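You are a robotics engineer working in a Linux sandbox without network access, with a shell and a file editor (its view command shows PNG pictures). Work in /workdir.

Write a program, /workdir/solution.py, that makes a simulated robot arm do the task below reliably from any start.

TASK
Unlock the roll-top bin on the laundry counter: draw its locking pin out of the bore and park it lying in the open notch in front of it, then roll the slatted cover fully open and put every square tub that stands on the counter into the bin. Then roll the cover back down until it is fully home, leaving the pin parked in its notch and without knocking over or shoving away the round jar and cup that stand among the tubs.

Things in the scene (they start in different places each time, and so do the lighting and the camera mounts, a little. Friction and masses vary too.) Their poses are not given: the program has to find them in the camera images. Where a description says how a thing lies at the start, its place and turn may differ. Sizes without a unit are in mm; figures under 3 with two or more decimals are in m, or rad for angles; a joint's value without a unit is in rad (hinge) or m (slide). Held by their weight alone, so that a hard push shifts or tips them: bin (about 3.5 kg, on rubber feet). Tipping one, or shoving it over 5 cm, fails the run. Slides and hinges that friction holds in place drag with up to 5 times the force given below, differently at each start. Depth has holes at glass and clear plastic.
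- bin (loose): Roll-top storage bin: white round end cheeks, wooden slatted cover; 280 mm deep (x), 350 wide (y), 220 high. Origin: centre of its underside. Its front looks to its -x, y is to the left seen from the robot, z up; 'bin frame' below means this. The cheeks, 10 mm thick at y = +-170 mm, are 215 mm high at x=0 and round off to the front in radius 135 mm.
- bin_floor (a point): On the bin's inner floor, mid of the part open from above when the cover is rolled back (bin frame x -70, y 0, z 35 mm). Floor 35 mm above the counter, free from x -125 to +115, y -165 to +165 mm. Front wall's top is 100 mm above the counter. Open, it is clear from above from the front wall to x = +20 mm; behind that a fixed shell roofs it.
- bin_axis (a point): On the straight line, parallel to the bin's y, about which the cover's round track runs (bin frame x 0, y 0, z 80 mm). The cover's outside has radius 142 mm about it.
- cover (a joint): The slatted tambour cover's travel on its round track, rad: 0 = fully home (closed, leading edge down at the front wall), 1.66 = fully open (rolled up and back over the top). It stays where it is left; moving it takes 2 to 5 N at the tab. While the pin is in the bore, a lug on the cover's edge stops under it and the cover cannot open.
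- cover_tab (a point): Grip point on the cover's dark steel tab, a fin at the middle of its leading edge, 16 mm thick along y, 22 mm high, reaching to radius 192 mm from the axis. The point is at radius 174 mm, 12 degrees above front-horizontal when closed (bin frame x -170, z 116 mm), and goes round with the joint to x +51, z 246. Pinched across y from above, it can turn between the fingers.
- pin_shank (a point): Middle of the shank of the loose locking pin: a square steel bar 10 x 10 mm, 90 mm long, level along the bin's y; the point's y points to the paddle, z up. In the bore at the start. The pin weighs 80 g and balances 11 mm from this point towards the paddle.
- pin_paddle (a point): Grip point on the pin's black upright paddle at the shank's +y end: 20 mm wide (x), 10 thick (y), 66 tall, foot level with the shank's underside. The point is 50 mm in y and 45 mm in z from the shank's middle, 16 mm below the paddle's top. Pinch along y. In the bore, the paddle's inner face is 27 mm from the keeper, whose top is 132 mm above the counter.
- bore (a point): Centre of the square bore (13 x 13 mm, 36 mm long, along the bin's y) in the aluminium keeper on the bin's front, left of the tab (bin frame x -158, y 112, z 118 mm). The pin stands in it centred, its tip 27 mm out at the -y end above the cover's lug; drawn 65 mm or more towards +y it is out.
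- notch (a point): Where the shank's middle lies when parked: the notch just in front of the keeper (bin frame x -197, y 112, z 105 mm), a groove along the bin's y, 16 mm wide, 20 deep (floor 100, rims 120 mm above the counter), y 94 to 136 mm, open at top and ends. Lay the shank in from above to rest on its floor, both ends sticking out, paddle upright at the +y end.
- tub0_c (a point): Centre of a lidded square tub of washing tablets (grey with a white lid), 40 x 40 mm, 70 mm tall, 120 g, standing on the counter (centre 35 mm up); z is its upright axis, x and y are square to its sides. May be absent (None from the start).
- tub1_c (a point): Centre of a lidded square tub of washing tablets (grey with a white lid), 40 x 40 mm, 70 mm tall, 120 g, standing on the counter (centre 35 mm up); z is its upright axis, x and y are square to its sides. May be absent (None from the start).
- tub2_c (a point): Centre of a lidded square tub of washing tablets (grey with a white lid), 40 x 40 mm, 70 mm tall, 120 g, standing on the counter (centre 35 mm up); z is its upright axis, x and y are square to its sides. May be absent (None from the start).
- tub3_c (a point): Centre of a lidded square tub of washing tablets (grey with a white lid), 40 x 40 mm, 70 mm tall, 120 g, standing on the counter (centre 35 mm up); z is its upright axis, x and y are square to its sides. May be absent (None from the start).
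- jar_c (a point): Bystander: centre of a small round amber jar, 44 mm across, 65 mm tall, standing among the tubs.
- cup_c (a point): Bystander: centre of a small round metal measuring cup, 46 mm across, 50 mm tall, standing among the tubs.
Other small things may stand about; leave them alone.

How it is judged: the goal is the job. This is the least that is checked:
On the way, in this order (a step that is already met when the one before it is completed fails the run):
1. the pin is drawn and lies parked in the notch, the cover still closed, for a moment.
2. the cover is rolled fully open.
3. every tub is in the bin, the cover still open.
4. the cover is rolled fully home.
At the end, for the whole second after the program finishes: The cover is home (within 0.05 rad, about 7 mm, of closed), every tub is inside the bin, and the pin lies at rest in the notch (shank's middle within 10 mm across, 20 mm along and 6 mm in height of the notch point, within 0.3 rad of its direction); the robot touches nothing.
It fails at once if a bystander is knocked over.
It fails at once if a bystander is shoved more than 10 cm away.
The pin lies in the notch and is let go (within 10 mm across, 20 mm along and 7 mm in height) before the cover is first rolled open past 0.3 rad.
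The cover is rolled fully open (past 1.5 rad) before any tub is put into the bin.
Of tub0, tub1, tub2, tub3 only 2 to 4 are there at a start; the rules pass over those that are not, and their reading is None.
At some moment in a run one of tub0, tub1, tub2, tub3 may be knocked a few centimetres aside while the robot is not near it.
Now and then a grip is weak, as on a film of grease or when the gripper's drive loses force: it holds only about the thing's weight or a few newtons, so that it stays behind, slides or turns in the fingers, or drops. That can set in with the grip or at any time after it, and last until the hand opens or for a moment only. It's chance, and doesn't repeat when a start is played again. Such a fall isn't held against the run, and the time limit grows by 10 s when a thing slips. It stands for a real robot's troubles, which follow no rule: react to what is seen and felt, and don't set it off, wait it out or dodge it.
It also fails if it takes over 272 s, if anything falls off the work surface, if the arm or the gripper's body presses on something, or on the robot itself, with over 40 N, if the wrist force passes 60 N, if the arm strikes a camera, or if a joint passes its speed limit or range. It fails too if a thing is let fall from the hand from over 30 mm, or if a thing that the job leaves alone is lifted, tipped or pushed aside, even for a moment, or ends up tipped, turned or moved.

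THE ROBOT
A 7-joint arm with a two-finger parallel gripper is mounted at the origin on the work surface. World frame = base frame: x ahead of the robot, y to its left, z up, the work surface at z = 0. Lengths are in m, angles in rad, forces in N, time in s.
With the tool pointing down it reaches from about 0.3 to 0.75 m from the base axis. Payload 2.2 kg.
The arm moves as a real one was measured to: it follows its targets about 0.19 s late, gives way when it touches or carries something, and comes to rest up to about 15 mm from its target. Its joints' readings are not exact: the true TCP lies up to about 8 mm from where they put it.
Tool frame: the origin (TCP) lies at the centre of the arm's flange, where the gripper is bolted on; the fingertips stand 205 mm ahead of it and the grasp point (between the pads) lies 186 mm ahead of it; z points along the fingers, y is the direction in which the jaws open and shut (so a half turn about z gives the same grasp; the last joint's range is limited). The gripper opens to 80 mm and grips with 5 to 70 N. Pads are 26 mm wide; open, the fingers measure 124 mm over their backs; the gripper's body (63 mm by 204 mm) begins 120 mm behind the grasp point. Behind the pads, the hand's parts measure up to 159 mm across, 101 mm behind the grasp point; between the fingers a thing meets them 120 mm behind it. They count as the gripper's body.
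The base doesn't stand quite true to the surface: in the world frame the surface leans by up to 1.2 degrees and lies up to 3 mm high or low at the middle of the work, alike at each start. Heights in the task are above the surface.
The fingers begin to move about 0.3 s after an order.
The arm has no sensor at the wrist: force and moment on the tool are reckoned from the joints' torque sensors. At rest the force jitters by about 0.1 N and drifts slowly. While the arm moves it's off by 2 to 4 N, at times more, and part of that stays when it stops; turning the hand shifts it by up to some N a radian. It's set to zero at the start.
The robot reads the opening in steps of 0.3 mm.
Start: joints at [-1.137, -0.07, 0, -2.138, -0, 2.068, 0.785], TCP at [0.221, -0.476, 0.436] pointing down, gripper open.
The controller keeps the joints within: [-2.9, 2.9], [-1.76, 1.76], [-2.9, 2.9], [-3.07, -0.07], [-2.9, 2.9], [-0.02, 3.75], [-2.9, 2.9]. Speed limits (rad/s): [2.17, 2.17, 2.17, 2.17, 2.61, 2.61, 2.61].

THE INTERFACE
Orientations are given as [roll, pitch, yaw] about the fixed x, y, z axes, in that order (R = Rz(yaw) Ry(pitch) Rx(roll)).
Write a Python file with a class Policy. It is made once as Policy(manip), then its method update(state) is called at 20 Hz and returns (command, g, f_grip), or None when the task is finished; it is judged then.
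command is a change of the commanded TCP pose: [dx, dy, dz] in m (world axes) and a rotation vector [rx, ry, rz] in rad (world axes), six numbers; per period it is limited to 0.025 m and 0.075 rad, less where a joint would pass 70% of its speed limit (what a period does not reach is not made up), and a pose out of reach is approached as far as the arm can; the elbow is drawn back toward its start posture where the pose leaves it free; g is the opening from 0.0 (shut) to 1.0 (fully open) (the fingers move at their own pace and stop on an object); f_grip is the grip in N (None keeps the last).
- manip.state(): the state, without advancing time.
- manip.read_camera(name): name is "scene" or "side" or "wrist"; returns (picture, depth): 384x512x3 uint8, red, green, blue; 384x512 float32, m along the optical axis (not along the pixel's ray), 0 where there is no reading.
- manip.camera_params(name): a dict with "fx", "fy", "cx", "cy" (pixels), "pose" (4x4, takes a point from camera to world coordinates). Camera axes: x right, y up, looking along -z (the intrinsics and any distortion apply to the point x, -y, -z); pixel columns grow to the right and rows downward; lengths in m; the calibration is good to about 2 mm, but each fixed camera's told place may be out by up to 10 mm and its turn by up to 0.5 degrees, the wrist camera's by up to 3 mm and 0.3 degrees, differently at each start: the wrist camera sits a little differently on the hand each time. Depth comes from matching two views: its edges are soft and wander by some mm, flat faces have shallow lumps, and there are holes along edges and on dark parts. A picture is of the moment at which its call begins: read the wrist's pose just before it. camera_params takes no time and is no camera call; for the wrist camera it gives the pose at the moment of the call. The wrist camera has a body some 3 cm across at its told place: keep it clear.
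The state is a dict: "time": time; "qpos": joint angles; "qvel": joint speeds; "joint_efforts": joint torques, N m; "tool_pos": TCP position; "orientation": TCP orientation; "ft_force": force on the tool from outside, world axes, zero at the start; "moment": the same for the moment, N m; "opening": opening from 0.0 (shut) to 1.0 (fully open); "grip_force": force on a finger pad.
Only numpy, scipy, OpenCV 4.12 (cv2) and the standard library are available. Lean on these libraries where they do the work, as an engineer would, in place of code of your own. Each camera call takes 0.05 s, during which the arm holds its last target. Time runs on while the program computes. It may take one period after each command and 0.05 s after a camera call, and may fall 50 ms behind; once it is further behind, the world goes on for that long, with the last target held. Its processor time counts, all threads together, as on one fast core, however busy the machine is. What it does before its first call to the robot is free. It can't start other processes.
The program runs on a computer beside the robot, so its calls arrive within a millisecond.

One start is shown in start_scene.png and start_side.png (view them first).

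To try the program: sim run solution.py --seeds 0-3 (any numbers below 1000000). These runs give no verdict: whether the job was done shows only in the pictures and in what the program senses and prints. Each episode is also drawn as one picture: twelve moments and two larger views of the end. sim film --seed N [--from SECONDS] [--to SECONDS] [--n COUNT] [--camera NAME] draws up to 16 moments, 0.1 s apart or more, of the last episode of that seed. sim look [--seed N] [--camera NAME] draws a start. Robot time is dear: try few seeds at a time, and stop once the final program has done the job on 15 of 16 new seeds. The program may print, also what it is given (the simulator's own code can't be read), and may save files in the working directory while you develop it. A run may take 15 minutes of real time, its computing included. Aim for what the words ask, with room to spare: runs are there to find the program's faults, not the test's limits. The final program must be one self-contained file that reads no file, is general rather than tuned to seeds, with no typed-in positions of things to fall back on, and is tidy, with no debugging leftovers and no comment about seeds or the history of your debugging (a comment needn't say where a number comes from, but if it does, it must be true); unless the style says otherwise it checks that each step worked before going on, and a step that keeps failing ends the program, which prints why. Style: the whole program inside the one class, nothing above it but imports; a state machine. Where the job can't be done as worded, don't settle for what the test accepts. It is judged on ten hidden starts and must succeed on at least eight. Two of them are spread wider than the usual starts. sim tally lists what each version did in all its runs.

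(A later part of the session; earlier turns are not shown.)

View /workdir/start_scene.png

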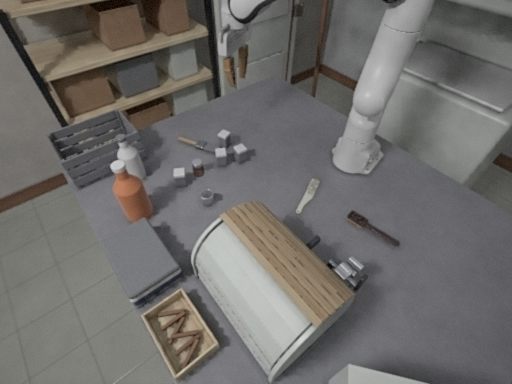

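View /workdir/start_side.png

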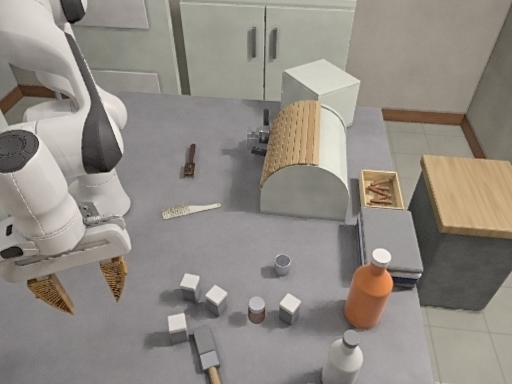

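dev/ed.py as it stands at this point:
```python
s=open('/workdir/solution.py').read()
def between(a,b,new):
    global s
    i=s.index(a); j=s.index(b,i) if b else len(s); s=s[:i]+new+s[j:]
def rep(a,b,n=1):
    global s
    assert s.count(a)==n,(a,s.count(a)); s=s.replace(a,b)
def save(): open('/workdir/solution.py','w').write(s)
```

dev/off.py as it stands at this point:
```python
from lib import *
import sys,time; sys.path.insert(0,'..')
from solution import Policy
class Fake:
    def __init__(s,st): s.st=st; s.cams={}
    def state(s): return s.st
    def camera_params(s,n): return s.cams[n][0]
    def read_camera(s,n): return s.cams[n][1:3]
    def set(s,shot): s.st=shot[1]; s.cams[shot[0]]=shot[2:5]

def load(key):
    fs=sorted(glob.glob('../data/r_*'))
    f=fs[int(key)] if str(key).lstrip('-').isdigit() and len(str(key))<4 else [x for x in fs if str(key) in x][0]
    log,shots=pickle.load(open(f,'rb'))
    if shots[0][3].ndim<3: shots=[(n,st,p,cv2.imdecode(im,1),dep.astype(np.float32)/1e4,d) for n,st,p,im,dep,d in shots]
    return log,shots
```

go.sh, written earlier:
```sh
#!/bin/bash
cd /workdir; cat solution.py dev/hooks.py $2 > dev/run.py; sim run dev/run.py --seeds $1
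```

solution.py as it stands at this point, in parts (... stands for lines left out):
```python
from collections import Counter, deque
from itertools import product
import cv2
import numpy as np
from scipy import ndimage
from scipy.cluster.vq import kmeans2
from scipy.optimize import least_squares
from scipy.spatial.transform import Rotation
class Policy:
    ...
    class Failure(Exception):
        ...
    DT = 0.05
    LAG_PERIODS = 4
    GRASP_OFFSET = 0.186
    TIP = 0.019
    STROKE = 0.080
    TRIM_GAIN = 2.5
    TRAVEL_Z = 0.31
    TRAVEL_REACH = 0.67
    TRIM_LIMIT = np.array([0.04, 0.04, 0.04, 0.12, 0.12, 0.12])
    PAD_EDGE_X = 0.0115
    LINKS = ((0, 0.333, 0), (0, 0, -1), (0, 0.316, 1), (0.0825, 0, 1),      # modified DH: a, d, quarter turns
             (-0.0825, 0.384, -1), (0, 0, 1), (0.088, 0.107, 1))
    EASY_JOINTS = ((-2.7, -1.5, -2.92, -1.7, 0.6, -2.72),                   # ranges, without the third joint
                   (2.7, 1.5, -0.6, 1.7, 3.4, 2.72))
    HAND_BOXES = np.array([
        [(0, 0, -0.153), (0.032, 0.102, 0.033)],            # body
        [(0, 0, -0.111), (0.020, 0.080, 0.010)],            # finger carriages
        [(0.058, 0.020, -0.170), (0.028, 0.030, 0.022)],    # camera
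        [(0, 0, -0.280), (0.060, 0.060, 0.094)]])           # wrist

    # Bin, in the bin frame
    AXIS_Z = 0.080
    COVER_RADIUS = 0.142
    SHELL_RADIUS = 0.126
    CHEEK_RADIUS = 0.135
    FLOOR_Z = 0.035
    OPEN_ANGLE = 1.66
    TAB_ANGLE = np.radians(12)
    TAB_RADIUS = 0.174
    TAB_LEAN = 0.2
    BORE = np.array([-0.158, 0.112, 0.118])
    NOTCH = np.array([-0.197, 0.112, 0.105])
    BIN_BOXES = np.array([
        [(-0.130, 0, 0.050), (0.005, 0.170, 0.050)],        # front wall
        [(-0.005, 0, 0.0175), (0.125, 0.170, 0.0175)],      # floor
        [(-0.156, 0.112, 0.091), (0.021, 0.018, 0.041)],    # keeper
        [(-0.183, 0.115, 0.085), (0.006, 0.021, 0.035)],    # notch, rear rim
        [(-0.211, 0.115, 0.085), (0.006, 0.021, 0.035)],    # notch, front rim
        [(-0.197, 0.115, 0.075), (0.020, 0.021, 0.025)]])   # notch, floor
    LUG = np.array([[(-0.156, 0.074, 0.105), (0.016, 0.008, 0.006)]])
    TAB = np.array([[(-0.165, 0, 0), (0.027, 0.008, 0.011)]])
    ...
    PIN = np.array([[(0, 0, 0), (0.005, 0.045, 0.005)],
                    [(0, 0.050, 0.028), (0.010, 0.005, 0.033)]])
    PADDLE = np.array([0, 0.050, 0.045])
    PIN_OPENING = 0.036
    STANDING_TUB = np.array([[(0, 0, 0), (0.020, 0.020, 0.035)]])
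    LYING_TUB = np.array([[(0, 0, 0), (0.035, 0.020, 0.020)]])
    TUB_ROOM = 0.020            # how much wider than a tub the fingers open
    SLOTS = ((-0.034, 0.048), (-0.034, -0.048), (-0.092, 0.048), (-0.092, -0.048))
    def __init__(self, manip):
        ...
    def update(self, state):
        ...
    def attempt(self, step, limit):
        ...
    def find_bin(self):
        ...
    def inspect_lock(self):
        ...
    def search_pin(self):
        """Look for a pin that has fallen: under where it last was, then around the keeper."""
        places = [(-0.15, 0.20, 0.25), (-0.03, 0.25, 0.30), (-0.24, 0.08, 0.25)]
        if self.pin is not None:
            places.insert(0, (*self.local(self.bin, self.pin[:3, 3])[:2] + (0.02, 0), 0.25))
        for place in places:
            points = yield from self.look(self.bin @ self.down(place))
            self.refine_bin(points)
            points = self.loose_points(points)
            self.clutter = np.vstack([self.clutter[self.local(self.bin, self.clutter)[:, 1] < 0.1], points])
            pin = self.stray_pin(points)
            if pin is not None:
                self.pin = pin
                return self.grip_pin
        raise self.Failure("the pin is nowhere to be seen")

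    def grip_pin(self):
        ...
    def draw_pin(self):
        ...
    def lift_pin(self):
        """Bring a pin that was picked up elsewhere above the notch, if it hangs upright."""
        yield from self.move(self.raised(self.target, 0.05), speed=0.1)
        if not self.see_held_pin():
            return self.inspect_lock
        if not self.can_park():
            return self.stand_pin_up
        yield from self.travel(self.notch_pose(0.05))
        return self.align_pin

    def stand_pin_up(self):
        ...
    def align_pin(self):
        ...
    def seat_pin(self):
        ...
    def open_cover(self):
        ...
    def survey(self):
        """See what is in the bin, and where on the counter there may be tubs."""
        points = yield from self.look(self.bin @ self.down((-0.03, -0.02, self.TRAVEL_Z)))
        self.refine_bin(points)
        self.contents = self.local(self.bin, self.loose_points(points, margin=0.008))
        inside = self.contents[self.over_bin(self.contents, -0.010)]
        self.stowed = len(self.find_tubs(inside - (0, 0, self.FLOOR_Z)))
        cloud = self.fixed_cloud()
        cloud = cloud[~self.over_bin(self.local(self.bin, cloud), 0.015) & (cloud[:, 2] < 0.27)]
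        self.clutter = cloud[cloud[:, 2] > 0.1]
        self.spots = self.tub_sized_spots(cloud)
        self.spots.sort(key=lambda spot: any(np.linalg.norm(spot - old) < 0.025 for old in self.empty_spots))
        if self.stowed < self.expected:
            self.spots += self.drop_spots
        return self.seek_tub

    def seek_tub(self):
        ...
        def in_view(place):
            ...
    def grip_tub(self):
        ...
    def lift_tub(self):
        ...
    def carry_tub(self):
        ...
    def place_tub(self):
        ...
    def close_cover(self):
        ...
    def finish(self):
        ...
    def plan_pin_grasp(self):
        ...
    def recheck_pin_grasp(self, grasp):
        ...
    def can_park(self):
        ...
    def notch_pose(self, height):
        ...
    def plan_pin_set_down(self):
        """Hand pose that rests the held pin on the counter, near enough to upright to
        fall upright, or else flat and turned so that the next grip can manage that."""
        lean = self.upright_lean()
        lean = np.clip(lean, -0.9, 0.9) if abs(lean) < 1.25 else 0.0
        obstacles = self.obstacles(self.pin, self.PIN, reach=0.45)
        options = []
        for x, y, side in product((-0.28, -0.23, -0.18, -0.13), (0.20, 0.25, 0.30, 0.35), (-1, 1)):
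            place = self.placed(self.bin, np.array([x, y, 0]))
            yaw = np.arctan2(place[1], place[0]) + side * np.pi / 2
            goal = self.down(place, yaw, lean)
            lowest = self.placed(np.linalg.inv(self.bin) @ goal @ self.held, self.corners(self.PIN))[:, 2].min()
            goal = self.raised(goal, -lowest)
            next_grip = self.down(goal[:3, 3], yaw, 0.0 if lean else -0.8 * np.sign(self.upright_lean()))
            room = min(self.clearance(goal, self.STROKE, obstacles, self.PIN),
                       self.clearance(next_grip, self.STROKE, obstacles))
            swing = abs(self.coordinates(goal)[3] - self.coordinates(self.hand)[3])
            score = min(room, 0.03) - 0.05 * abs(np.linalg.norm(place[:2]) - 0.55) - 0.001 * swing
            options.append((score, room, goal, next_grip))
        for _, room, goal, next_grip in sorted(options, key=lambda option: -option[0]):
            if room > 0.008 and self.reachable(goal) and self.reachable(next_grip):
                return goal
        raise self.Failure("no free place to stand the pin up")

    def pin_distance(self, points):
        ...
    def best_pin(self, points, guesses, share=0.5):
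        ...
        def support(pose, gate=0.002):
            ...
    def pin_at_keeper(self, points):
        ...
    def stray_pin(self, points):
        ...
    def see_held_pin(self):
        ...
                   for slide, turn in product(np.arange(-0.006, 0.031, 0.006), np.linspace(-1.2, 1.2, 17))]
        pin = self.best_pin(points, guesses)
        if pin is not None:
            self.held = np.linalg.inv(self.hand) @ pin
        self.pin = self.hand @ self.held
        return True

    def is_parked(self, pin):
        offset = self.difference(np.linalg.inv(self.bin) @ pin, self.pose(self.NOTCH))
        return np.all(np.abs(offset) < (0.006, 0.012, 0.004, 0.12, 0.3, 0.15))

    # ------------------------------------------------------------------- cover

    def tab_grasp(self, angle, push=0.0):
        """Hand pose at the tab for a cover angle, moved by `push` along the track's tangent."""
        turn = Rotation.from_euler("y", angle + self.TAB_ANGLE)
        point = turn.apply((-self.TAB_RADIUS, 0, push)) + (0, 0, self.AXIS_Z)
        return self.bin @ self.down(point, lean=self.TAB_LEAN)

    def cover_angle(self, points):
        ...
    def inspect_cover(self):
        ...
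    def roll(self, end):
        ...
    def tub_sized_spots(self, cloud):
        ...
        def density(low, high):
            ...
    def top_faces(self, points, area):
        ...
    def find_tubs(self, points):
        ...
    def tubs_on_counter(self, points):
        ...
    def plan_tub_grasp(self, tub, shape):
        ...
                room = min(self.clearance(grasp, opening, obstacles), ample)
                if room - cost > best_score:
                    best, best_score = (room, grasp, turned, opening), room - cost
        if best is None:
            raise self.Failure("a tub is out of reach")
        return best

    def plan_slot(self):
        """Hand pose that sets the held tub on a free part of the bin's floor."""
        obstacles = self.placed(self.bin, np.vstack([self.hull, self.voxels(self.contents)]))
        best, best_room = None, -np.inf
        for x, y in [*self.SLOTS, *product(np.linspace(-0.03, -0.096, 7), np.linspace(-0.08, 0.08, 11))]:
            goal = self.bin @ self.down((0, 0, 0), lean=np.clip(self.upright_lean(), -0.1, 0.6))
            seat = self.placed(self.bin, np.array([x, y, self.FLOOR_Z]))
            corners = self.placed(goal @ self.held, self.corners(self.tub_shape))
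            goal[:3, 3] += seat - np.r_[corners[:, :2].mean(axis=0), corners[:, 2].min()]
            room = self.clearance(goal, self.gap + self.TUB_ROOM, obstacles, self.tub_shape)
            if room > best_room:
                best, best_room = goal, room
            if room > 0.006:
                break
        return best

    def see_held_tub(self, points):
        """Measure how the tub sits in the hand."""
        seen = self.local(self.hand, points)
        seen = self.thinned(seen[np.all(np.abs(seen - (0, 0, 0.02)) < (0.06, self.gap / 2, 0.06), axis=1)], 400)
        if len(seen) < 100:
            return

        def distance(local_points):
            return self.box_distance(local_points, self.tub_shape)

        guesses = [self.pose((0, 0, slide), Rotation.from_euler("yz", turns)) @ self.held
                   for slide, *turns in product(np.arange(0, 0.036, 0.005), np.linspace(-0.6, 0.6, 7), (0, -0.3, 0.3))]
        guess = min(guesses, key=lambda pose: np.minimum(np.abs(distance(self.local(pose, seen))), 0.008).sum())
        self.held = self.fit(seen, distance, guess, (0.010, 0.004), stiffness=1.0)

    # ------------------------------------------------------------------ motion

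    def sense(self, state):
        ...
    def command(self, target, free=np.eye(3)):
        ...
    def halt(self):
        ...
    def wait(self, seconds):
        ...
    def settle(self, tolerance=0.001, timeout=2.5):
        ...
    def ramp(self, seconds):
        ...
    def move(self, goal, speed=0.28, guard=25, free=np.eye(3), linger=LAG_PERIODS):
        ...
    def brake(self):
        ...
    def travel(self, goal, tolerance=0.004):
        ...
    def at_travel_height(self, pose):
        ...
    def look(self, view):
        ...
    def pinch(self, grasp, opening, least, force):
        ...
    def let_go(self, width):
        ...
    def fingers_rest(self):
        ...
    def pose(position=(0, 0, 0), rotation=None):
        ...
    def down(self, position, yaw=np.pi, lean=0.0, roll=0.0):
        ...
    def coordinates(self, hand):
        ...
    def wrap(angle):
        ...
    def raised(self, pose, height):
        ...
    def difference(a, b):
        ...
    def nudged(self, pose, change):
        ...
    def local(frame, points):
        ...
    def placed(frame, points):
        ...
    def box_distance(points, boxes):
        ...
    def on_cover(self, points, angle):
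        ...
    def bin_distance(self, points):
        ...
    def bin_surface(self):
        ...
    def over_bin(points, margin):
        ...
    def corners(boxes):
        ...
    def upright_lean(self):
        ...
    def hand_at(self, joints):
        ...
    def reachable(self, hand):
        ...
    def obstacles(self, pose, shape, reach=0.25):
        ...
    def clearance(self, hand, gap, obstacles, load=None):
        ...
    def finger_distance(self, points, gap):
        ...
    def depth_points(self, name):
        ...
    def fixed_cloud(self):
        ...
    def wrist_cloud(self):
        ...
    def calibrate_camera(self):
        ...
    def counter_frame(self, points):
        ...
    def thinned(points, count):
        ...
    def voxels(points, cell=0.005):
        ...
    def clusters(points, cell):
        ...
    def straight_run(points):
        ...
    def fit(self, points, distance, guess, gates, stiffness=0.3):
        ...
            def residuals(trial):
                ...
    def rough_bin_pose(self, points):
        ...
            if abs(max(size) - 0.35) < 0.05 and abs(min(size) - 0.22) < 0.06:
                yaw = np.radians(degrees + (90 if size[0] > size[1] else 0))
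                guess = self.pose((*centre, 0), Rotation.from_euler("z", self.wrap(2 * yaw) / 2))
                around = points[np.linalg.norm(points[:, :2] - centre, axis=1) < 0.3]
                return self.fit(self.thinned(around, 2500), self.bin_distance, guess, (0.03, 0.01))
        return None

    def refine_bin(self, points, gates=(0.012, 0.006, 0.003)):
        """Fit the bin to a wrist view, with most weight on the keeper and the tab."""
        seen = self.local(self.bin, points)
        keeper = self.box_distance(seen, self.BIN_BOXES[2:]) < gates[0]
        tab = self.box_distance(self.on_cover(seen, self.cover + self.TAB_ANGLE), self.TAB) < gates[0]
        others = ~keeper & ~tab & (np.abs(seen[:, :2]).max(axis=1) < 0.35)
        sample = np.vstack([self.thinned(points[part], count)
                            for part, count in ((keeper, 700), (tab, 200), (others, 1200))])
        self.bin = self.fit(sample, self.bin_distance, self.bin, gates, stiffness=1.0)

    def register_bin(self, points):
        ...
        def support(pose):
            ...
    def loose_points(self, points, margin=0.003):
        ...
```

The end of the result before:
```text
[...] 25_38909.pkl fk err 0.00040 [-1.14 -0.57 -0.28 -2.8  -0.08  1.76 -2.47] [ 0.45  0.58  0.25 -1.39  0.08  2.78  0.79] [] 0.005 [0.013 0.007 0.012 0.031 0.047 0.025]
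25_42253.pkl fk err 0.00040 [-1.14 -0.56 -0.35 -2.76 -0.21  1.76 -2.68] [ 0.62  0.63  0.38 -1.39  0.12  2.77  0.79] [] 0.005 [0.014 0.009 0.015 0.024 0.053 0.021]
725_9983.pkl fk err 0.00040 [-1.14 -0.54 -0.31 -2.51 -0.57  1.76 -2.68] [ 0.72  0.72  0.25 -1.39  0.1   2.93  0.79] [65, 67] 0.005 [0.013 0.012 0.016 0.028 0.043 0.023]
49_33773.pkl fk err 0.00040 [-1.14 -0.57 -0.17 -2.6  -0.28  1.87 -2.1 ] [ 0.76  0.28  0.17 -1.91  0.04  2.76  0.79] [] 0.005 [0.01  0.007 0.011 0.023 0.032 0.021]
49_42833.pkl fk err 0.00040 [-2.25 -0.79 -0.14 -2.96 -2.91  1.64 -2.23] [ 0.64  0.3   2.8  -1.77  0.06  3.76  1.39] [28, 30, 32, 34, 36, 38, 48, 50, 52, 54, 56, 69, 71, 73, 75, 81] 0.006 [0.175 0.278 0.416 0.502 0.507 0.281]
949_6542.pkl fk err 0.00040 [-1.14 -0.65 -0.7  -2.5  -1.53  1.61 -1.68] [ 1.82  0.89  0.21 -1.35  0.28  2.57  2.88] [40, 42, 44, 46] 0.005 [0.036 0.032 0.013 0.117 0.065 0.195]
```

```bash
cd /workdir/dev; python3 - <<'E'
from ed import *
rep("    TAB_LEAN = 0.2\n","")
rep("""        return self.bin @ self.down(point, lean=self.TAB_LEAN)
""","""        lean = np.clip(2 * (np.linalg.norm(self.bin[:2, 3]) - 0.58), 0, 0.3)   # spares reach at a far bin
        return self.bin @ self.down(point, lean=lean)
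""")
between("    def plan_slot","    def see_held_tub",'''    def plan_slot(self):
        """Hand pose that sets the held tub on a free part of the bin's floor.

        If the wrist cannot lean enough to hold the tub upright, the hand turns into
        the arm's plane, or sets the tub on an edge from which it rocks upright.
        """
        obstacles = self.placed(self.bin, np.vstack([self.hull, self.voxels(self.contents)]))
        base = self.local(self.bin, np.zeros(3))
        upright = np.clip(self.upright_lean(), -0.1, 0.6)
        postures = [(np.pi, upright)]
        if upright > 0.15:
            postures += [(np.arctan2(base[1], base[0]), upright), (np.pi, max(upright - 0.25, 0))]
        places = [*self.SLOTS, *product(np.linspace(-0.03, -0.096, 7), np.linspace(-0.08, 0.08, 11))]
        best, best_room = None, -np.inf
        for (x, y), posture in product(places, postures):
            goal = self.bin @ self.down((0, 0, 0), *posture)
            seat = self.placed(self.bin, np.array([x, y, self.FLOOR_Z]))
            corners = self.placed(goal @ self.held, self.corners(self.tub_shape))
            goal[:3, 3] += seat - np.r_[corners[:, :2].mean(axis=0), corners[:, 2].min()]
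            room = self.clearance(goal, self.gap + self.TUB_ROOM, obstacles, self.tub_shape)
            if room > best_room and self.reachable(goal):
                best, best_room = goal, room
            if best_room > 0.006:
                break
        if best is None:
            raise self.Failure("the bin's floor is out of reach")
        return best

''')
save()
E
cat > inj_b.py <<'E'


_B2 = Policy
class Policy(_B2):
    n=0
    def see_held_pin(s):
        return super().see_held_pin()
    def move(s,goal,*a,**k):
        first = s.state.__name__=='align_pin' and s.n==0
        if not first: return (yield from super().move(goal,*a,**k))
        s.n=1; when=int(abs(s.bin[1,3])*1e4)%14; print('drop at step',when)
        for i,step in enumerate(super().move(goal,*a,**k)):
            if i==when: s.opening=0.16
            if i==when+8: s.opening=0.0
            yield step
        s.opening=0.0
        return True
    def open_cover(s):
        yield from s.wait(0.05); print('PARKED')
E
(./go.sh 20 dev/inj_a.py; ./go.sh 23-26 dev/inj_b.py) > ../data/o3.txt; cat ../data/o3.txt
```

```text
seed 20: ran (55.63 s, 2.62 s of it while the program computed)
  peaks (forces smoothed over 0.04 s; joint_speed as a share of its limit): {'wrist_N': 4.3, 'joint_speed': 0.63}
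  printed:
    0.0 -> find_bin
    0.1 -> inspect_lock
       6.5 pin 1026 [-157.6  113.2  118.2   -0.7  -14.   -24.1]
    6.5 -> grip_pin
       13.1 pinch True gap 7.8 lean 0.04
       13.1 pin 860 [-159.2  111.3  118.7   -7.4   40.8  -20.7]
    13.1 -> draw_pin
       15.6 pin 1739 [-163.7  191.8  121.9   -9.2   22.6  -13.7]
    16.5 -> align_pin
    17.9 -> inspect_lock
       20.7 pin 2 None
    20.7 -> search_pin
       23.1 pin 1259 [ -176.4   213.1     7.1   448.  -1517.8   356.4]
    23.1 -> grip_pin
       bin d [-6.8  3.2 -2.4 11.4  6.8 -1.5]
       26.8 pin 2140 [ -175.7   212.3     7.4   455.3 -1519.5   364. ]
       33.2 pinch True gap 7.5 lean 0.19
    33.2 -> lift_pin
       34.1 pin 128 [ -174.8   211.7    69.6   482.3 -1580.6   363.2]
    34.1 -> stand_pin_up
       40.1 halt [ 3.9 -5.4  4.6] gap 7.5
       40.1 halt [ 3.9 -5.4  4.6] gap 7.5
    42.1 -> search_pin
       45.2 pin 1285 [ -270.8   287.1     7.2  -460.3 -1526.2  -544.5]
    45.2 -> grip_pin
       bin d [-0.5 10.3 -6.5 18.9 -2.1 18.8]
       49.4 pin 2910 [ -271.6   288.1     7.4  -456.7 -1531.4  -544.8]
       53.1 pinch True gap 7.3 lean 0.78
    53.1 -> lift_pin
       54.0 pin 802 [ -267.3   298.5    50.   -467.8 -1557.4  -547.3]
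    Stopped at 54 s: no free place to stand the pin up
    54.0 -> None
    dump 1799220189_49456
seed 20 drawn, picture: /workdir/pics/film_32_20.png
1 run
seed 23: ran (44.85 s, 2.6 s of it while the program computed)
  peaks (forces smoothed over 0.04 s; joint_speed as a share of its limit): {'wrist_N': 3.55, 'joint_speed': 0.3}
  printed:
    0.0 -> find_bin
    0.1 -> inspect_lock
       bin d [ 14.6  -2.4   4.8 -11.  -22.5 -16.5]
       6.5 pin 1037 [-157.4  112.9  118.3   -4.1   -4.4  -21.3]
    6.5 -> grip_pin
       13.7 pinch True gap 7.8 lean 0.03
       13.7 pin 930 [-159.5  112.4  118.8   -2.4   61.6  -25.3]
    13.7 -> draw_pin
       16.1 pin 1834 [-163.1  195.7  122.3   -5.9   53.2  -14.9]
       17.0 pin 1824 [-156.   195.5  150.    -3.5   25.4  -29.3]
    drop at step 10
    17.0 -> align_pin
       20.5 pin 1323 [-186.7  112.3  126.2  -24.6 -121.6  -28.9]
       23.5 pin 1084 [-197.2  111.3  128.    19.8  -51.8  -43. ]
       26.7 pin 1021 [-195.5  112.2  130.9   20.9   52.2   23.9]
    29.9 -> seat_pin
       bin d [ 0.3  8.5 -0.6  1.9  1.6 47.3]
       31.8 pin 857 [-190.5  111.1  105.2   -4.9  163.9  -30.5]
       bin d [ -0.4  -6.3   0.4   0.5  -1.3 -37.4]
       33.1 pin 1037 [-196.4  106.4  135.6   26.5  113.9  -18.4]
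    33.1 -> align_pin
       34.5 pin 982 [-198.   106.9  146.2   15.2  -27.9    7.8]
       36.5 pin 1056 [-195.5  109.7  130.4   25.2  -35.1   -5.5]
    36.5 -> seat_pin
       38.6 pin 1244 [-194.7  111.3  106.3   -4.   -56.2    8.5]
    40.6 -> inspect_lock
       43.0 pin 1229 [-195.5  112.5  105.4    0.9  -25.1  -39.3]
    43.0 -> open_cover
    PARKED
    43.5 -> None
    dump 1799220244_9239
seed 24: ran (59.33 s, 4.38 s of it while the program computed)
  peaks (forces smoothed over 0.04 s; joint_speed as a share of its limit): {'wrist_N': 4.7, 'joint_speed': 0.32}
  printed:
    0.0 -> find_bin
    0.1 -> inspect_lock
       bin d [  6.5  -1.2   1.9 -15.9 -15.8 -19.3]
       6.5 pin 1001 [-158.   112.4  118.2   -2.   -16.6   -5.1]
    6.5 -> grip_pin
       13.7 pinch True gap 7.8 lean 0.04
       13.7 pin 722 [-158.6  109.2  118.9  -13.8   51.3   -7.7]
    13.7 -> draw_pin
       16.2 pin 1499 [-161.6  196.4  121.8   -9.6   52.9   -8. ]
       17.2 pin 1527 [-155.1  196.   149.6  -11.    51.6   -5.5]
    drop at step 0
    17.2 -> align_pin
    19.5 -> inspect_lock
       22.0 pin 0 None
    22.0 -> search_pin
       24.6 pin 812 [-163.5  192.4    4.7    1.3   34.2  126.8]
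    24.6 -> grip_pin
       28.0 pin 1875 [-163.4  190.9    5.     3.6    5.6  111.8]
       34.1 pinch True gap 7.8 lean 0.21
    34.1 -> lift_pin
       35.1 pin 2184 [-162.5  187.6   57.8    6.9   -1.5  112.9]
       38.6 pin 2125 [-199.6  110.9  153.1    5.6    1.3  -10.1]
    38.6 -> align_pin
       39.5 pin 2261 [-196.7  110.7  146.1   -1.1   -4.1   -4.3]
       42.9 pin 2287 [-195.1  108.9  130.2    1.7    1.5    0.4]
       43.7 pin 2249 [-197.2  111.   129.7    1.6    1.2    1.3]
    43.7 -> seat_pin
       45.0 halt [-0.6  2.1  6.1] gap 7.5
       45.2 pin 2335 [-198.8  109.5  123.     6.9   40.3    3. ]
       46.5 pin 2198 [-198.4  108.   157.7    4.3   76.5    5.7]
    46.5 -> align_pin
       47.9 pin 2251 [-196.7  107.6  146.7   -2.5  -23.7    1.1]
       51.2 pin 2248 [-196.1  109.6  129.3   -2.2  -18.9    4.4]
    51.2 -> seat_pin
       52.9 halt [0.1 1.7 3.9] gap 7.5
       53.1 pin 1522 [-198.2  108.5  105.5   -3.8   -5.9   -5.2]
    55.1 -> inspect_lock
       bin d [  2.7 -11.3   0.4 -12.9  -3.  -19.4]
       57.6 pin 1215 [-199.6  111.6  105.3   -2.2   30.6  -25.4]
    57.6 -> open_cover
    PARKED
    58.0 -> None
    dump 1799220244_92447
seed 25: ran (36.93 s, 2.13 s of it while the program computed)
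  peaks (forces smoothed over 0.04 s; joint_speed as a share of its limit): {'wrist_N': 3.78, 'joint_speed': 0.61}
  printed:
    0.0 -> find_bin
    0.1 -> inspect_lock
       bin d [  9.3 -14.5   5.1 -19.6 -16.  -20.2]
       6.5 pin 854 [-157.1  112.2  117.9   -3.7   16.1   -3.3]
    6.5 -> grip_pin
       13.1 pinch True gap 7.8 lean -0.00
       13.1 pin 761 [-158.7  108.7  118.6   -7.6   28.8    3.8]
    13.1 -> draw_pin
       15.7 pin 1635 [-161.7  195.   121.4  -17.    14.2    3.9]
       16.6 pin 1675 [-153.8  195.1  148.8  -11.8   20.4   -3.5]
    drop at step 12
    16.6 -> align_pin
    20.0 -> inspect_lock
       22.4 pin 0 None
    22.4 -> search_pin
       25.1 pin 1355 [ -248.8   255.6     7.  -1636.4  -907.  -1684.1]
    25.1 -> grip_pin
       30.2 pin 2462 [ -247.5   255.7     6.9 -1626.8  -907.2 -1691.7]
       34.2 pinch True gap 7.5 lean 0.75
    34.2 -> lift_pin
       35.2 pin 901 [ -244.2   259.1    54.3 -1652.2  -933.5 -1698.5]
    Stopped at 35 s: no free place to stand the pin up
    35.2 -> None
    dump 1799220244_84840
seed 26: ran (25.22 s, 1.67 s of it while the program computed)
  peaks (forces smoothed over 0.04 s; joint_speed as a share of its limit): {'wrist_N': 1.76, 'joint_speed': 0.3}
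  printed:
    0.0 -> find_bin
    0.1 -> inspect_lock
       bin d [  6.3  -4.2   5.4 -14.5 -19.4 -27.6]
       6.5 pin 906 [-157.2  111.   117.9   -4.2   -4.8   -8.7]
    6.5 -> grip_pin
       14.0 pinch True gap 7.8 lean 0.02
       14.0 pin 926 [-159.2  109.4  118.4  -12.3   15.3   -8.1]
    14.0 -> draw_pin
       16.5 pin 1631 [-156.7  196.2  120.    -4.   -18.6   -4.6]
       17.5 pin 1547 [-152.4  195.9  147.7   -5.1    7.9  -12. ]
    drop at step 9
    17.5 -> align_pin
    21.0 -> inspect_lock
       23.5 pin 1080 [-198.1  100.   104.7   -1.3   60.5    2.8]
    23.5 -> open_cover
    PARKED
    23.9 -> None
    dump 1799220244_29325
seed 23 drawn, picture: /workdir/pics/film_36_23.png
seed 24 drawn, picture: /workdir/pics/film_36_24.png
seed 25 drawn, picture: /workdir/pics/film_36_25.png
seed 26 drawn, picture: /workdir/pics/film_36_26.png
4 run
```

```bash
cd /workdir/dev; python3 - <<'E'
from ed import *
rep("""        for x, y, side in product((-0.28, -0.23, -0.18, -0.13), (0.20, 0.25, 0.30, 0.35), (-1, 1)):
            place = self.placed(self.bin, np.array([x, y, 0]))
            yaw = np.arctan2(place[1], place[0]) + side * np.pi / 2
""","""        for x, y, yaw in product((-0.28, -0.22, -0.16), (0.21, 0.27, 0.33), np.arange(0, 6.2, np.pi / 6)):
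            place = self.placed(self.bin, np.array([x, y, 0]))
""")
rep("np.linalg.norm(place[:2]) - 0.55","np.linalg.norm(place[:2]) - 0.53")
rep("gates=(0.012, 0.006, 0.003)):\n","gates=(0.007, 0.003)):\n")
rep("    # Bin, in the bin frame\n","""    WIDE_GATES = (0.014, 0.006, 0.003)      # for fits after a change of posture

    # Bin, in the bin frame
""")
rep("\n\n    WIDE_GATES","\n    WIDE_GATES")
rep("""self.down(place))
            self.refine_bin(points)""","""self.down(place))
            self.refine_bin(points, self.WIDE_GATES)""")
rep("""0.075))
        self.refine_bin(points)""","""0.075))
        self.refine_bin(points, self.WIDE_GATES)""")
rep("""self.TRAVEL_Z)))
        self.refine_bin(points)""","""self.TRAVEL_Z)))
        self.refine_bin(points, self.WIDE_GATES)""")
rep("""        self.refine_bin(points)
        self.see_held_tub(points)""","""        self.refine_bin(points, self.WIDE_GATES)
        self.see_held_tub(points)""")
rep("""        self.refine_bin(points)
        points = self.loose_points(points)
        seen = self.local(self.hand, points)
""","""        self.refine_bin(points[self.pin_distance(self.local(self.hand @ self.held, points)) > 0.003])
        points = self.loose_points(points)
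        seen = self.local(self.hand, points)
""")
rep("""        yield from self.travel(self.notch_pose(0.05))
""","""        yield from self.travel(self.notch_pose(0.05))
        self.refine_bin(self.wrist_cloud(), self.WIDE_GATES)
""")
rep("""        self.refine_bin(points)
        pin = self.pin_at_keeper(points)
        if pin is None or not self.is_parked(pin):""","""        self.refine_bin(points)
        pin = self.pin_at_keeper(points)
        if pin is None or not self.is_parked(pin, slack=1.3):""")
rep("def is_parked(self, pin):","def is_parked(self, pin, slack=1.0):")
rep("np.abs(offset) < (0.006, 0.012, 0.004, 0.12, 0.3, 0.15)","np.abs(offset) / slack < (0.006, 0.012, 0.004, 0.12, 0.3, 0.15)")
save()
E
cat > t9.py <<'E'
from off import *
# planner sweep: a flat pin at many places and turns, followed through its regrips
rng=np.random.default_rng(1)
log,shots=load('84840'); m=Fake(log[0][0]); p=Policy(m)
import collections; C=collections.Counter()
for i in range(40):
    p.bin=p.pose((rng.uniform(.53,.65),rng.uniform(.03,.24),0),Rot.from_euler('z',rng.uniform(-.14,.14)))
    if i==0: p.hull=p.bin_surface()
    p.clutter=np.zeros((0,3))
    while True:
        pin=p.pose((rng.uniform(-.27,-.13),rng.uniform(.15,.27),.007),Rot.from_euler('yz',(rng.choice([-1,1])*np.pi/2,rng.uniform(-1.6,1.6))))
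        if p.bin_distance(p.placed(pin,p.corners(p.PIN))+(0,0,.01)).min()>0.002: break
    p.pin=p.bin@pin; out=[]; t=time.time()
    try:
        for k in range(4):
            g=p.plan_pin_grasp(); p.hand=g; p.held=np.linalg.inv(g)@p.pin; out.append(round(float(p.coordinates(g)[4]),1))
            if p.can_park(): out.append('park'); break
            g=p.plan_pin_set_down(); P=g@p.held
            if P[2,2]>.8:
                P=p.pose((*P[:2,3],.005),Rot.from_euler('z',np.arctan2(-P[0,1],P[1,1])))
            p.pin=P
    except p.Failure as e: out.append(str(e))
    C[(len(out),out[-1])]+=1; print((pin[:2,3]*1e3).round(),out,round(time.time()-t,1))
print(C)
E
python3 t9.py
```

```text
[-213.  216.] [0.4, 0.0, 'park'] 1.0
[-160.  186.] [0.8, 0.0, 'park'] 0.6
[-165.  184.] [0.6, 0.0, 'park'] 0.6
[-194.  183.] [0.8, 0.0, 'park'] 0.8
[-161.  224.] [0.0, 0.8, 0.0, 'park'] 1.1
[-261.  227.] [-0.8, 0.0, 'park'] 0.6
[-198.  240.] [0.0, -0.8, 0.0, 'park'] 1.1
[-243.  246.] [0.8, 0.0, 'park'] 0.6
[-204.  183.] [0.8, 0.0, 'park'] 0.7
[-231.  176.] [-0.8, 0.0, 'park'] 0.6
[-267.  231.] [-0.2, 0.8, 0.0, 'park'] 1.1
[-261.  249.] [0.8, 0.0, 'park'] 0.6
[-215.  151.] [0.8, 0.0, 'park'] 0.6
[-217.  237.] [0.0, -0.8, 0.0, 'park'] 1.1
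[-222.  215.] [0.0, -0.8, 0.0, 'park'] 1.4
[-260.  181.] [-0.8, 0.0, 'park'] 0.9
[-177.  205.] [-0.8, 0.0, 'park'] 0.8
[-207.  194.] [0.8, 0.0, 'park'] 0.8
[-189.  267.] [0.4, 0.0, 'park'] 0.7
[-142.  233.] [0.6, 0.0, 'park'] 0.8
[-199.  244.] [0.0, -0.8, 0.0, 'park'] 1.2
[-253.  238.] [0.8, 0.0, 'park'] 0.7
[-215.  267.] [0.2, 0.6, 0.0, 'park'] 1.2
[-164.  193.] ['the pin lies where the hand cannot get at its paddle'] 0.1
[-201.  267.] [-0.2, -0.8, 0.0, 'park'] 1.1
[-233.  252.] [0.2, 0.8, 0.0, 'park'] 1.1
[-163.  153.] [0.8, 0.0, 'park'] 0.8
[-191.  197.] [-0.0, 0.8, 0.0, 'park'] 1.2
[-186.  185.] [0.8, 0.0, 'park'] 0.7
[-162.  214.] [-0.6, 0.0, 'park'] 0.8
[-190.  169.] [0.8, 0.0, 'park'] 0.7
[-231.  166.] ['the pin lies where the hand cannot get at its paddle'] 0.1
[-207.  265.] [0.2, 0.8, 0.0, 'park'] 1.3
[-267.  164.] [0.0, -0.8, 0.0, 'park'] 1.3
[-233.  185.] [-0.8, 0.0, 'park'] 0.7
[-210.  232.] [0.8, 0.0, 'park'] 0.8
[-240.  200.] [0.0, 0.8, 0.0, 'park'] 1.3
[-261.  161.] ['the pin lies where the hand cannot get at its paddle'] 0.1
[-216.  191.] [0.8, 0.0, 'park'] 0.7
[-254.  164.] [0.0, -0.8, 0.0, 'park'] 1.2
Counter({(3, 'park'): 23, (4, 'park'): 14, (1, 'the pin lies where the hand cannot get at its paddle'): 3})
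```

```bash
cd /workdir/dev; cat > inj_c.py <<'E'


_B2 = Policy
class Policy(_B2):
    n=0
    def carry_tub(s):
        s.n+=1; g=super().carry_tub(); t0=None
        while True:
            try: step=next(g)
            except StopIteration as e: return e.value
            x,y,z=s.local(s.bin,s.hand[:3,3])
            if (s.n==1 and z>0.24) or (s.n==3 and y>-0.12):
                if t0 is None: t0=s.time; print('DROP',s.time,x,y,z)
                s.opening=0.56 if s.time<t0+0.35 else 0.0
            yield step
E
sed 's/dev\/run.py/dev\/run$3.py/g' -i go.sh
./go.sh 20 dev/inj_a.py a > ../data/oa.txt; ./go.sh 25 dev/inj_b.py b > ../data/ob.txt; ./go.sh 30-31 dev/inj_c.py c > ../data/oc.txt; cat ../data/o[abc].txt | grep -v "held d"
```

```text
seed 20: ran (123.96 s, 8.46 s of it while the program computed)
  peaks (forces smoothed over 0.04 s; joint_speed as a share of its limit): {'wrist_N': 6.1, 'joint_speed': 0.66}
  printed:
    0.0 -> find_bin
    0.1 -> inspect_lock
       bin d [  6.1  -1.2   5.  -15.8 -23.  -17.9]
       6.5 pin 1061 [-157.2  112.8  118.2    0.8  -11.8  -13.1]
    6.5 -> grip_pin
       13.4 pinch True gap 7.8 lean 0.04
       13.4 pin 868 [-159.4  108.   118.5   -8.    19.3   -5.8]
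    13.4 -> draw_pin
       16.1 pin 1692 [-162.7  194.9  121.7   -6.    31.1  -11.7]
    17.0 -> align_pin
    18.4 -> inspect_lock
       21.2 pin 2 None
    21.2 -> search_pin
       23.9 pin 1288 [ -173.7   206.3     6.9   261.2 -1547.5   175.9]
    23.9 -> grip_pin
       bin d [-6.3  4.2 -2.3 11.1  6.2  1.9]
       27.6 pin 2143 [ -173.    205.2     7.5   252.4 -1551.9   171.1]
       34.1 pinch True gap 7.5 lean 0.19
    34.1 -> lift_pin
       35.0 pin 158 [ -170.6   203.9    66.4   245.2 -1558.5   167.9]
    35.0 -> stand_pin_up
       41.1 halt [ 1.5 -6.8  5.6] gap 7.5
       41.1 halt [ 1.5 -6.8  5.6] gap 7.5
    43.1 -> search_pin
       bin d [  1.8  -6.3   3.6  -8.   -4.9 -16.8]
       46.2 pin 1250 [ -271.1   266.9     7.1  -379.  -1545.7  -466. ]
    46.2 -> grip_pin
       bin d [-1.9  9.9 -7.  19.4  0.  15.2]
       50.5 pin 2922 [ -272.6   267.4     7.5  -371.1 -1539.4  -463.5]
       55.2 pinch True gap 7.5 lean 0.77
    55.2 -> lift_pin
       56.1 pin 887 [ -271.4   273.7    52.2  -356.5 -1568.8  -482.8]
    56.1 -> stand_pin_up
       64.1 halt [ 2.4 -0.6  0.9] gap 7.5
       64.1 halt [ 2.4 -0.6  0.9] gap 7.5
    66.1 -> search_pin
       bin d [  5.4 -10.3   7.9 -22.5  -3.7  -7.4]
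       69.9 pin 1211 None
       69.9 pin 753 None
       69.9 pin 737 [-249.5  175.8    4.9   -3.3    8.5 1023.6]
    69.9 -> grip_pin
       73.8 pin 1647 [-248.1  174.9    5.    -3.6    4.2 1056.6]
       79.6 pinch True gap 7.8 lean 0.00
    79.6 -> lift_pin
       80.5 pin 2834 [-249.   175.    56.8  -30.1   32.  1070.8]
       84.5 pin 1372 [-197.6  112.   154.3    7.    24.6   -5.2]
    84.3 -> align_pin
       86.1 pin 1505 [-199.6  105.9  145.5    0.7   10.7   -1.7]
       89.5 pin 1522 [-194.7  110.4  130.3    0.7   13.9    5.4]
       90.2 pin 1546 [-196.4  110.3  129.5    1.8    0.8    5.9]
    90.2 -> seat_pin
       91.4 halt [ 4.7 -5.   5.8] gap 7.8
       91.6 pin 1621 [-199.4  108.4  125.2   -6.5   22.2   12. ]
       92.9 pin 1375 [-201.6  111.   157.    -3.9  -59.9  -36.6]
    92.9 -> align_pin
       94.3 pin 1447 [-195.7  110.5  146.7   -5.4    0.1    0.7]
       97.7 pin 1501 [-195.2  110.   130.2    4.    19.1    9.9]
       99.5 pin 1542 [-196.6  108.7  129.7   -6.5   27.2    9.5]
    99.5 -> seat_pin
       100.5 halt [ 4.8 -4.4  7.3] gap 7.8
       100.7 pin 1683 [-200.4  107.2  125.4   -8.2   30.6    9.1]
       102.0 pin 1450 [-200.1  108.1  157.7   -6.8   33.4   13.1]
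    102.0 -> align_pin
       103.3 pin 1470 [-196.4  110.7  146.3   -3.5   11.5    7.1]
       106.7 pin 1487 [-194.7  110.1  129.9   -0.2   19.     9.3]
       108.4 pin 1494 [-196.7  108.9  130.1   -3.6   31.4   13.4]
    108.4 -> seat_pin
       109.5 halt [ 4.7 -3.5  7.4] gap 7.8
       109.8 pin 1619 [-199.5  105.   125.3  -11.    40.    11.7]
       111.0 pin 1443 [-199.3  105.1  157.5   -5.8   26.1    9.1]
    111.0 -> align_pin
       112.3 pin 1455 [-196.1  110.4  146.4   -1.4    1.4   13. ]
       115.6 pin 1439 [-195.7  110.6  129.8    1.1   -0.7    2.3]
    115.6 -> seat_pin
       117.6 pin 1390 [-197.2  109.   105.5    3.9   80.1   13.5]
    119.6 -> inspect_lock
       122.0 pin 1179 [-197.2  110.9  105.3   -2.     4.7   26.8]
    122.0 -> open_cover
    PARKED
    122.6 -> None
    dump 1799220394_2327
seed 20 drawn, picture: /workdir/pics/film_37_20.png
1 run
seed 25: ran (86.69 s, 5.54 s of it while the program computed)
  peaks (forces smoothed over 0.04 s; joint_speed as a share of its limit): {'wrist_N': 6.67, 'joint_speed': 0.34}
  printed:
    0.0 -> find_bin
    0.1 -> inspect_lock
       bin d [  9.4 -13.1   5.1 -19.9 -15.8 -19. ]
       6.5 pin 905 [-156.8  112.6  118.    -3.2    7.1   -8.6]
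    6.5 -> grip_pin
       13.3 pinch True gap 7.8 lean 0.01
       13.3 pin 794 [-158.7  109.   118.6   -9.9   15.2    1.1]
    13.3 -> draw_pin
       15.8 pin 1699 [-161.9  194.5  121.6  -13.7   22.7   -1.9]
       16.8 pin 1682 [-153.5  195.8  149.   -13.4   11.7  -12.8]
    drop at step 6
    16.8 -> align_pin
       20.3 pin 1170 [ -186.6   104.3   129.5  -103.2 -1714.1   137.4]
    20.3 -> stand_pin_up
       26.6 halt [-2.1  1.7  1.5] gap 7.0
    28.6 -> search_pin
       31.1 pin 832 [-265.8  275.2    4.5    2.2   32.5   47.2]
    31.1 -> grip_pin
       33.7 pin 1646 [-268.6  277.5    4.8   -1.1    9.7   52.7]
       39.3 pinch True gap 7.8 lean 0.01
    39.3 -> lift_pin
    40.2 -> inspect_lock
       43.8 pin 0 None
    43.8 -> search_pin
       46.9 pin 841 [-265.3  270.2    4.8    3.6   36.8   40.9]
    46.9 -> grip_pin
       49.6 pin 1635 [-269.3  271.3    4.9   -1.6   16.5   57.6]
       54.9 pinch True gap 7.5 lean 0.00
    54.9 -> lift_pin
       55.8 pin 1591 [-270.   267.6   56.7   -5.8   23.6   70.7]
       59.4 pin 1425 [-198.2  111.7  156.1    7.1   14.6   11.1]
    59.2 -> align_pin
       60.3 pin 1495 [-197.4  109.2  145.1    0.7   23.7    7.8]
       63.7 pin 1603 [-195.2  110.4  130.3    3.9   17.7    8. ]
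       64.5 pin 1563 [-196.   110.7  129.7    0.4   14.     6.5]
    64.5 -> seat_pin
       65.8 halt [-2.   2.2  7.4] gap 7.5
       66.0 pin 1420 [-198.9  109.6  118.3    1.    26.5   17.3]
       67.3 pin 1511 [-198.4  110.6  157.5    3.2    7.1   11.4]
    67.3 -> align_pin
       68.8 pin 1504 [-196.9  109.9  146.9   -4.7   21.4   17.4]
       72.0 pin 1610 [-196.   110.1  129.5   -0.8    8.    11.4]
    72.0 -> seat_pin
       73.2 halt [-1.6  0.4  7.6] gap 7.5
       73.4 pin 1589 [-198.8  107.9  121.8   -1.6   10.    12.2]
       74.6 pin 1426 [-198.5  108.8  157.2    2.9   24.5   13.9]
    74.6 -> align_pin
       76.1 pin 1539 [-197.5  109.7  146.5   -4.2   30.2    8.1]
       78.4 pin 1600 [-196.1  109.6  130.4   -0.    13.4   10.6]
    78.4 -> seat_pin
       80.0 halt [-2.8  1.9  7.5] gap 7.5
       80.2 pin 1268 [-198.3  109.7  105.5   -4.8  103.2   14.3]
    82.2 -> inspect_lock
       84.7 pin 1128 [-198.6  109.7  104.9    5.2   21.8   -4.6]
    84.7 -> open_cover
    PARKED
    85.4 -> None
    dump 1799220505_75802
seed 25 drawn, picture: /workdir/pics/film_38_25.png
1 run
seed 30: ran (129.65 s, 4.1 s of it while the program computed)
  peaks (forces smoothed over 0.04 s; joint_speed as a share of its limit): {'wrist_N': 21.91, 'joint_speed': 0.47}
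  printed:
    0.0 -> find_bin
    0.1 -> inspect_lock
       bin d [  2.8  -6.9   3.3 -17.6  -9.4 -16.5]
       6.5 pin 896 [-157.6  112.5  117.8   -0.8    4.9   -2.1]
    6.5 -> grip_pin
       13.4 pinch True gap 7.8 lean 0.01
       13.4 pin 722 [-158.5  108.   118.4   -5.9    4.9   -6. ]
    13.4 -> draw_pin
       16.1 pin 1577 [-161.6  193.4  121.1  -11.3   17.1   -4.4]
       17.1 pin 1587 [-154.2  193.8  148.2   -6.6   22.4   -7. ]
    17.1 -> align_pin
       20.4 pin 1627 [-196.5  111.7  146.1    5.    12.5   -1.6]
       22.7 pin 1606 [-195.9  110.1  130.3    5.6   17.4   -2.6]
    22.7 -> seat_pin
       24.9 pin 1485 [-197.2  110.8  104.9    3.1   22.3    6.1]
    26.9 -> inspect_lock
       29.4 pin 1274 [-197.4  109.4  104.8   -9.6    5.8   23.3]
    29.4 -> open_cover
       31.9 cover -0.005
       37.7 pinch True gap 14.0 lean 0.09
       42.6 halt [-3.4  0.7  4.2] gap 14.0
       45.2 cover 1.665
    45.2 -> survey
       stowed 0 exp 0 spots [[447, -351], [573, -315], [477, -153]]
    46.9 -> seek_tub
       49.8 tubs [[442, -351, 40], [567, -320, 39]]
    49.8 -> grip_tub
       51.9 tubs [[443, -347, 39], [569, -317, 39]]
       57.0 pinch True gap 38.1 lean 0.02
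    57.0 -> lift_tub
    58.1 -> carry_tub
    DROP 58.8417 -0.1642185970503439 -0.43220559669865866 0.24030533878535504
    60.0 -> survey
       stowed 0 exp 2 spots [[573, -321], [255, -369], [477, -153], [479, -257]]
    62.0 -> seek_tub
       64.6 tubs [[569, -319, 41]]
    64.6 -> grip_tub
       67.7 tubs [[571, -313, 40]]
       72.9 pinch True gap 38.1 lean 0.02
    72.9 -> lift_tub
    73.9 -> carry_tub
    78.5 -> place_tub
       release [-35.8  46.8  71.9] [ 1.1  0.6 -1. ]
    84.3 -> survey
       stowed 1 exp 2 spots [[255, -369], [477, -153], [479, -257]]
    86.6 -> seek_tub
       90.1 tubs [[237, -368, 24]]
    90.1 -> grip_tub
       94.0 tubs [[241, -365, 23]]
       100.1 pinch True gap 37.9 lean -0.01
    100.1 -> lift_tub
    101.1 -> carry_tub
    DROP 104.875 -0.10541624357133043 -0.11866538581475068 0.31056175681423354
    106.0 -> survey
       stowed 2 exp 2 spots [[477, -159]]
    107.4 -> seek_tub
       109.8 tubs []
    109.8 -> close_cover
       112.0 cover 1.670
       116.9 pinch True gap 14.3 lean 0.09
       123.0 halt [-9.2 -3.7 19.5] gap 14.0
       125.7 cover -0.000
    125.7 -> finish
       128.1 pin 1261 [-197.7  108.2  104.7   -7.7  -16.2   51.5]
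    Done at 128 s: cover home, pin parked, 2 of 2 tubs seen in the bin, none left on the counter
    128.1 -> None
    dump 1799220593_1721
seed 31: ran (184.52 s, 5.82 s of it while the program computed)
  peaks (forces smoothed over 0.04 s; joint_speed as a share of its limit): {'wrist_N': 23.89, 'joint_speed': 0.5}
  printed:
    0.0 -> find_bin
    0.1 -> inspect_lock
       bin d [  6.8  -1.2   3.7 -10.6 -19.7 -27.2]
       6.6 pin 1042 [-157.2  112.4  118.1   -2.6   -0.    -2.3]
    6.6 -> grip_pin
       13.9 pinch True gap 7.8 lean 0.02
       13.9 pin 817 [-158.5  111.5  118.5   -3.1    5.    -8.6]
    13.9 -> draw_pin
       16.3 pin 1584 [-160.8  195.3  122.    -3.6   32.3   -4.5]
       17.2 pin 1661 [-154.6  195.   149.7   -2.4   33.6   -9.5]
    17.2 -> align_pin
       20.1 pin 1617 [-200.   109.8  146.7   13.    27.3  -15.5]
       23.2 pin 1815 [-196.2  111.2  130.     7.5    6.8   -3.9]
    23.2 -> seat_pin
       24.2 halt [-2.6 -2.4  5.1] gap 7.8
       24.4 pin 1782 [-200.1  109.4  125.3    4.5   34.     2. ]
       25.6 pin 1560 [-200.8  108.3  158.2   10.8    2.5    2.8]
    25.6 -> align_pin
       27.1 pin 1618 [-196.9  111.1  146.5    4.2   -9.5    4.4]
       29.2 pin 1702 [-196.1  109.6  130.    10.3   21.5   -7. ]
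    29.2 -> seat_pin
       30.9 halt [-2.7 -3.   5.4] gap 7.8
       31.1 pin 1556 [-197.9  109.4  105.3    5.2   56.     4.5]
    33.1 -> inspect_lock
       35.6 pin 1324 [-197.3  106.9  105.3   -1.5  -16.6   33.4]
    35.6 -> open_cover
       38.2 cover -0.000
       43.9 pinch True gap 14.0 lean 0.14
       48.8 halt [-7.5 -2.   3.7] gap 14.3
       51.4 cover 1.660
    51.4 -> survey
       stowed 0 exp 0 spots [[339, -387], [495, -285], [453, -237], [561, -231], [549, -381], [327, -75]]
    53.0 -> seek_tub
       56.2 tubs [[468, -233, 35], [508, -286, 37], [576, -233, 36], [348, -379, 38]]
    56.2 -> grip_tub
       58.9 tubs [[468, -225, 38], [510, -278, 39]]
       63.4 pinch True gap 38.4 lean 0.02
    63.4 -> lift_tub
    64.5 -> carry_tub
    DROP 65.2167 -0.1514620545360552 -0.31438377022208336 0.246621518333999
    66.3 -> survey
       stowed 0 exp 4 spots [[339, -387], [495, -291], [561, -231], [387, -345], [549, -381], [327, -75], [498, -140]]
    67.8 -> seek_tub
       70.9 tubs [[576, -233, 36], [509, -287, 37], [347, -379, 38], [402, -333, 22]]
    70.9 -> grip_tub
       74.2 tubs [[511, -275, 39], [577, -222, 39]]
       79.4 pinch True gap 38.1 lean 0.02
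    79.4 -> lift_tub
    80.5 -> carry_tub
    84.7 -> place_tub
       release [-35.7  46.9  71.7] [-2.  -4.3 -2.2]
    90.7 -> survey
       stowed 1 exp 4 spots [[339, -387], [495, -291], [387, -345], [549, -381], [327, -75], [498, -140]]
    93.0 -> seek_tub
       96.4 tubs [[508, -286, 37], [348, -379, 38], [401, -334, 22]]
    96.4 -> grip_tub
       99.6 tubs [[510, -278, 39], [403, -326, 23]]
       104.6 pinch True gap 38.1 lean 0.02
    104.6 -> lift_tub
    105.7 -> carry_tub
    DROP 107.7333 -0.050679569368391804 -0.11613878463544318 0.31024896011383596
    108.8 -> survey
       stowed 2 exp 4 spots [[339, -387], [387, -345], [549, -381], [327, -75], [498, -140], [598, 34]]
    110.6 -> seek_tub
       114.0 tubs [[348, -379, 38], [401, -333, 22]]
    114.0 -> grip_tub
       116.7 tubs [[351, -374, 39], [403, -328, 23]]
       122.2 pinch True gap 37.9 lean 0.02
    122.2 -> lift_tub
    123.2 -> carry_tub
    127.7 -> place_tub
       release [-35.9 -48.6  56.7] [-0.9 -4.2 -0.5]
    133.7 -> survey
       stowed 3 exp 4 spots [[339, -387], [549, -381], [327, -75], [498, -140], [598, 34]]
    135.7 -> seek_tub
       139.0 tubs [[347, -379, 38]]
    139.0 -> grip_tub
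       141.4 tubs [[349, -377, 38]]
       146.3 pinch True gap 38.4 lean 0.02
    146.3 -> lift_tub
    147.4 -> carry_tub
    151.9 -> place_tub
       release [-93.4  47.1  71. ] [ 0.3 -3.3 -2.6]
    157.9 -> survey
       stowed 4 exp 4 spots [[549, -381], [321, -75]]
    160.1 -> seek_tub
       162.9 tubs []
       165.0 tubs []
    165.0 -> close_cover
       167.3 cover 1.660
       172.1 pinch True gap 14.3 lean 0.14
       177.8 halt [-10.8  -7.4  20.7] gap 14.3
       180.4 cover -0.000
    180.4 -> finish
       182.8 pin 1325 [-197.7  108.   105.3   -3.9  -36.6   20.7]
    Done at 183 s: cover home, pin parked, 4 of 4 tubs seen in the bin, none left on the counter
    182.8 -> None
    dump 1799220593_16720
seed 30 drawn, picture: /workdir/pics/film_40_30.png
seed 31 drawn, picture: /workdir/pics/film_40_31.png
2 run
```

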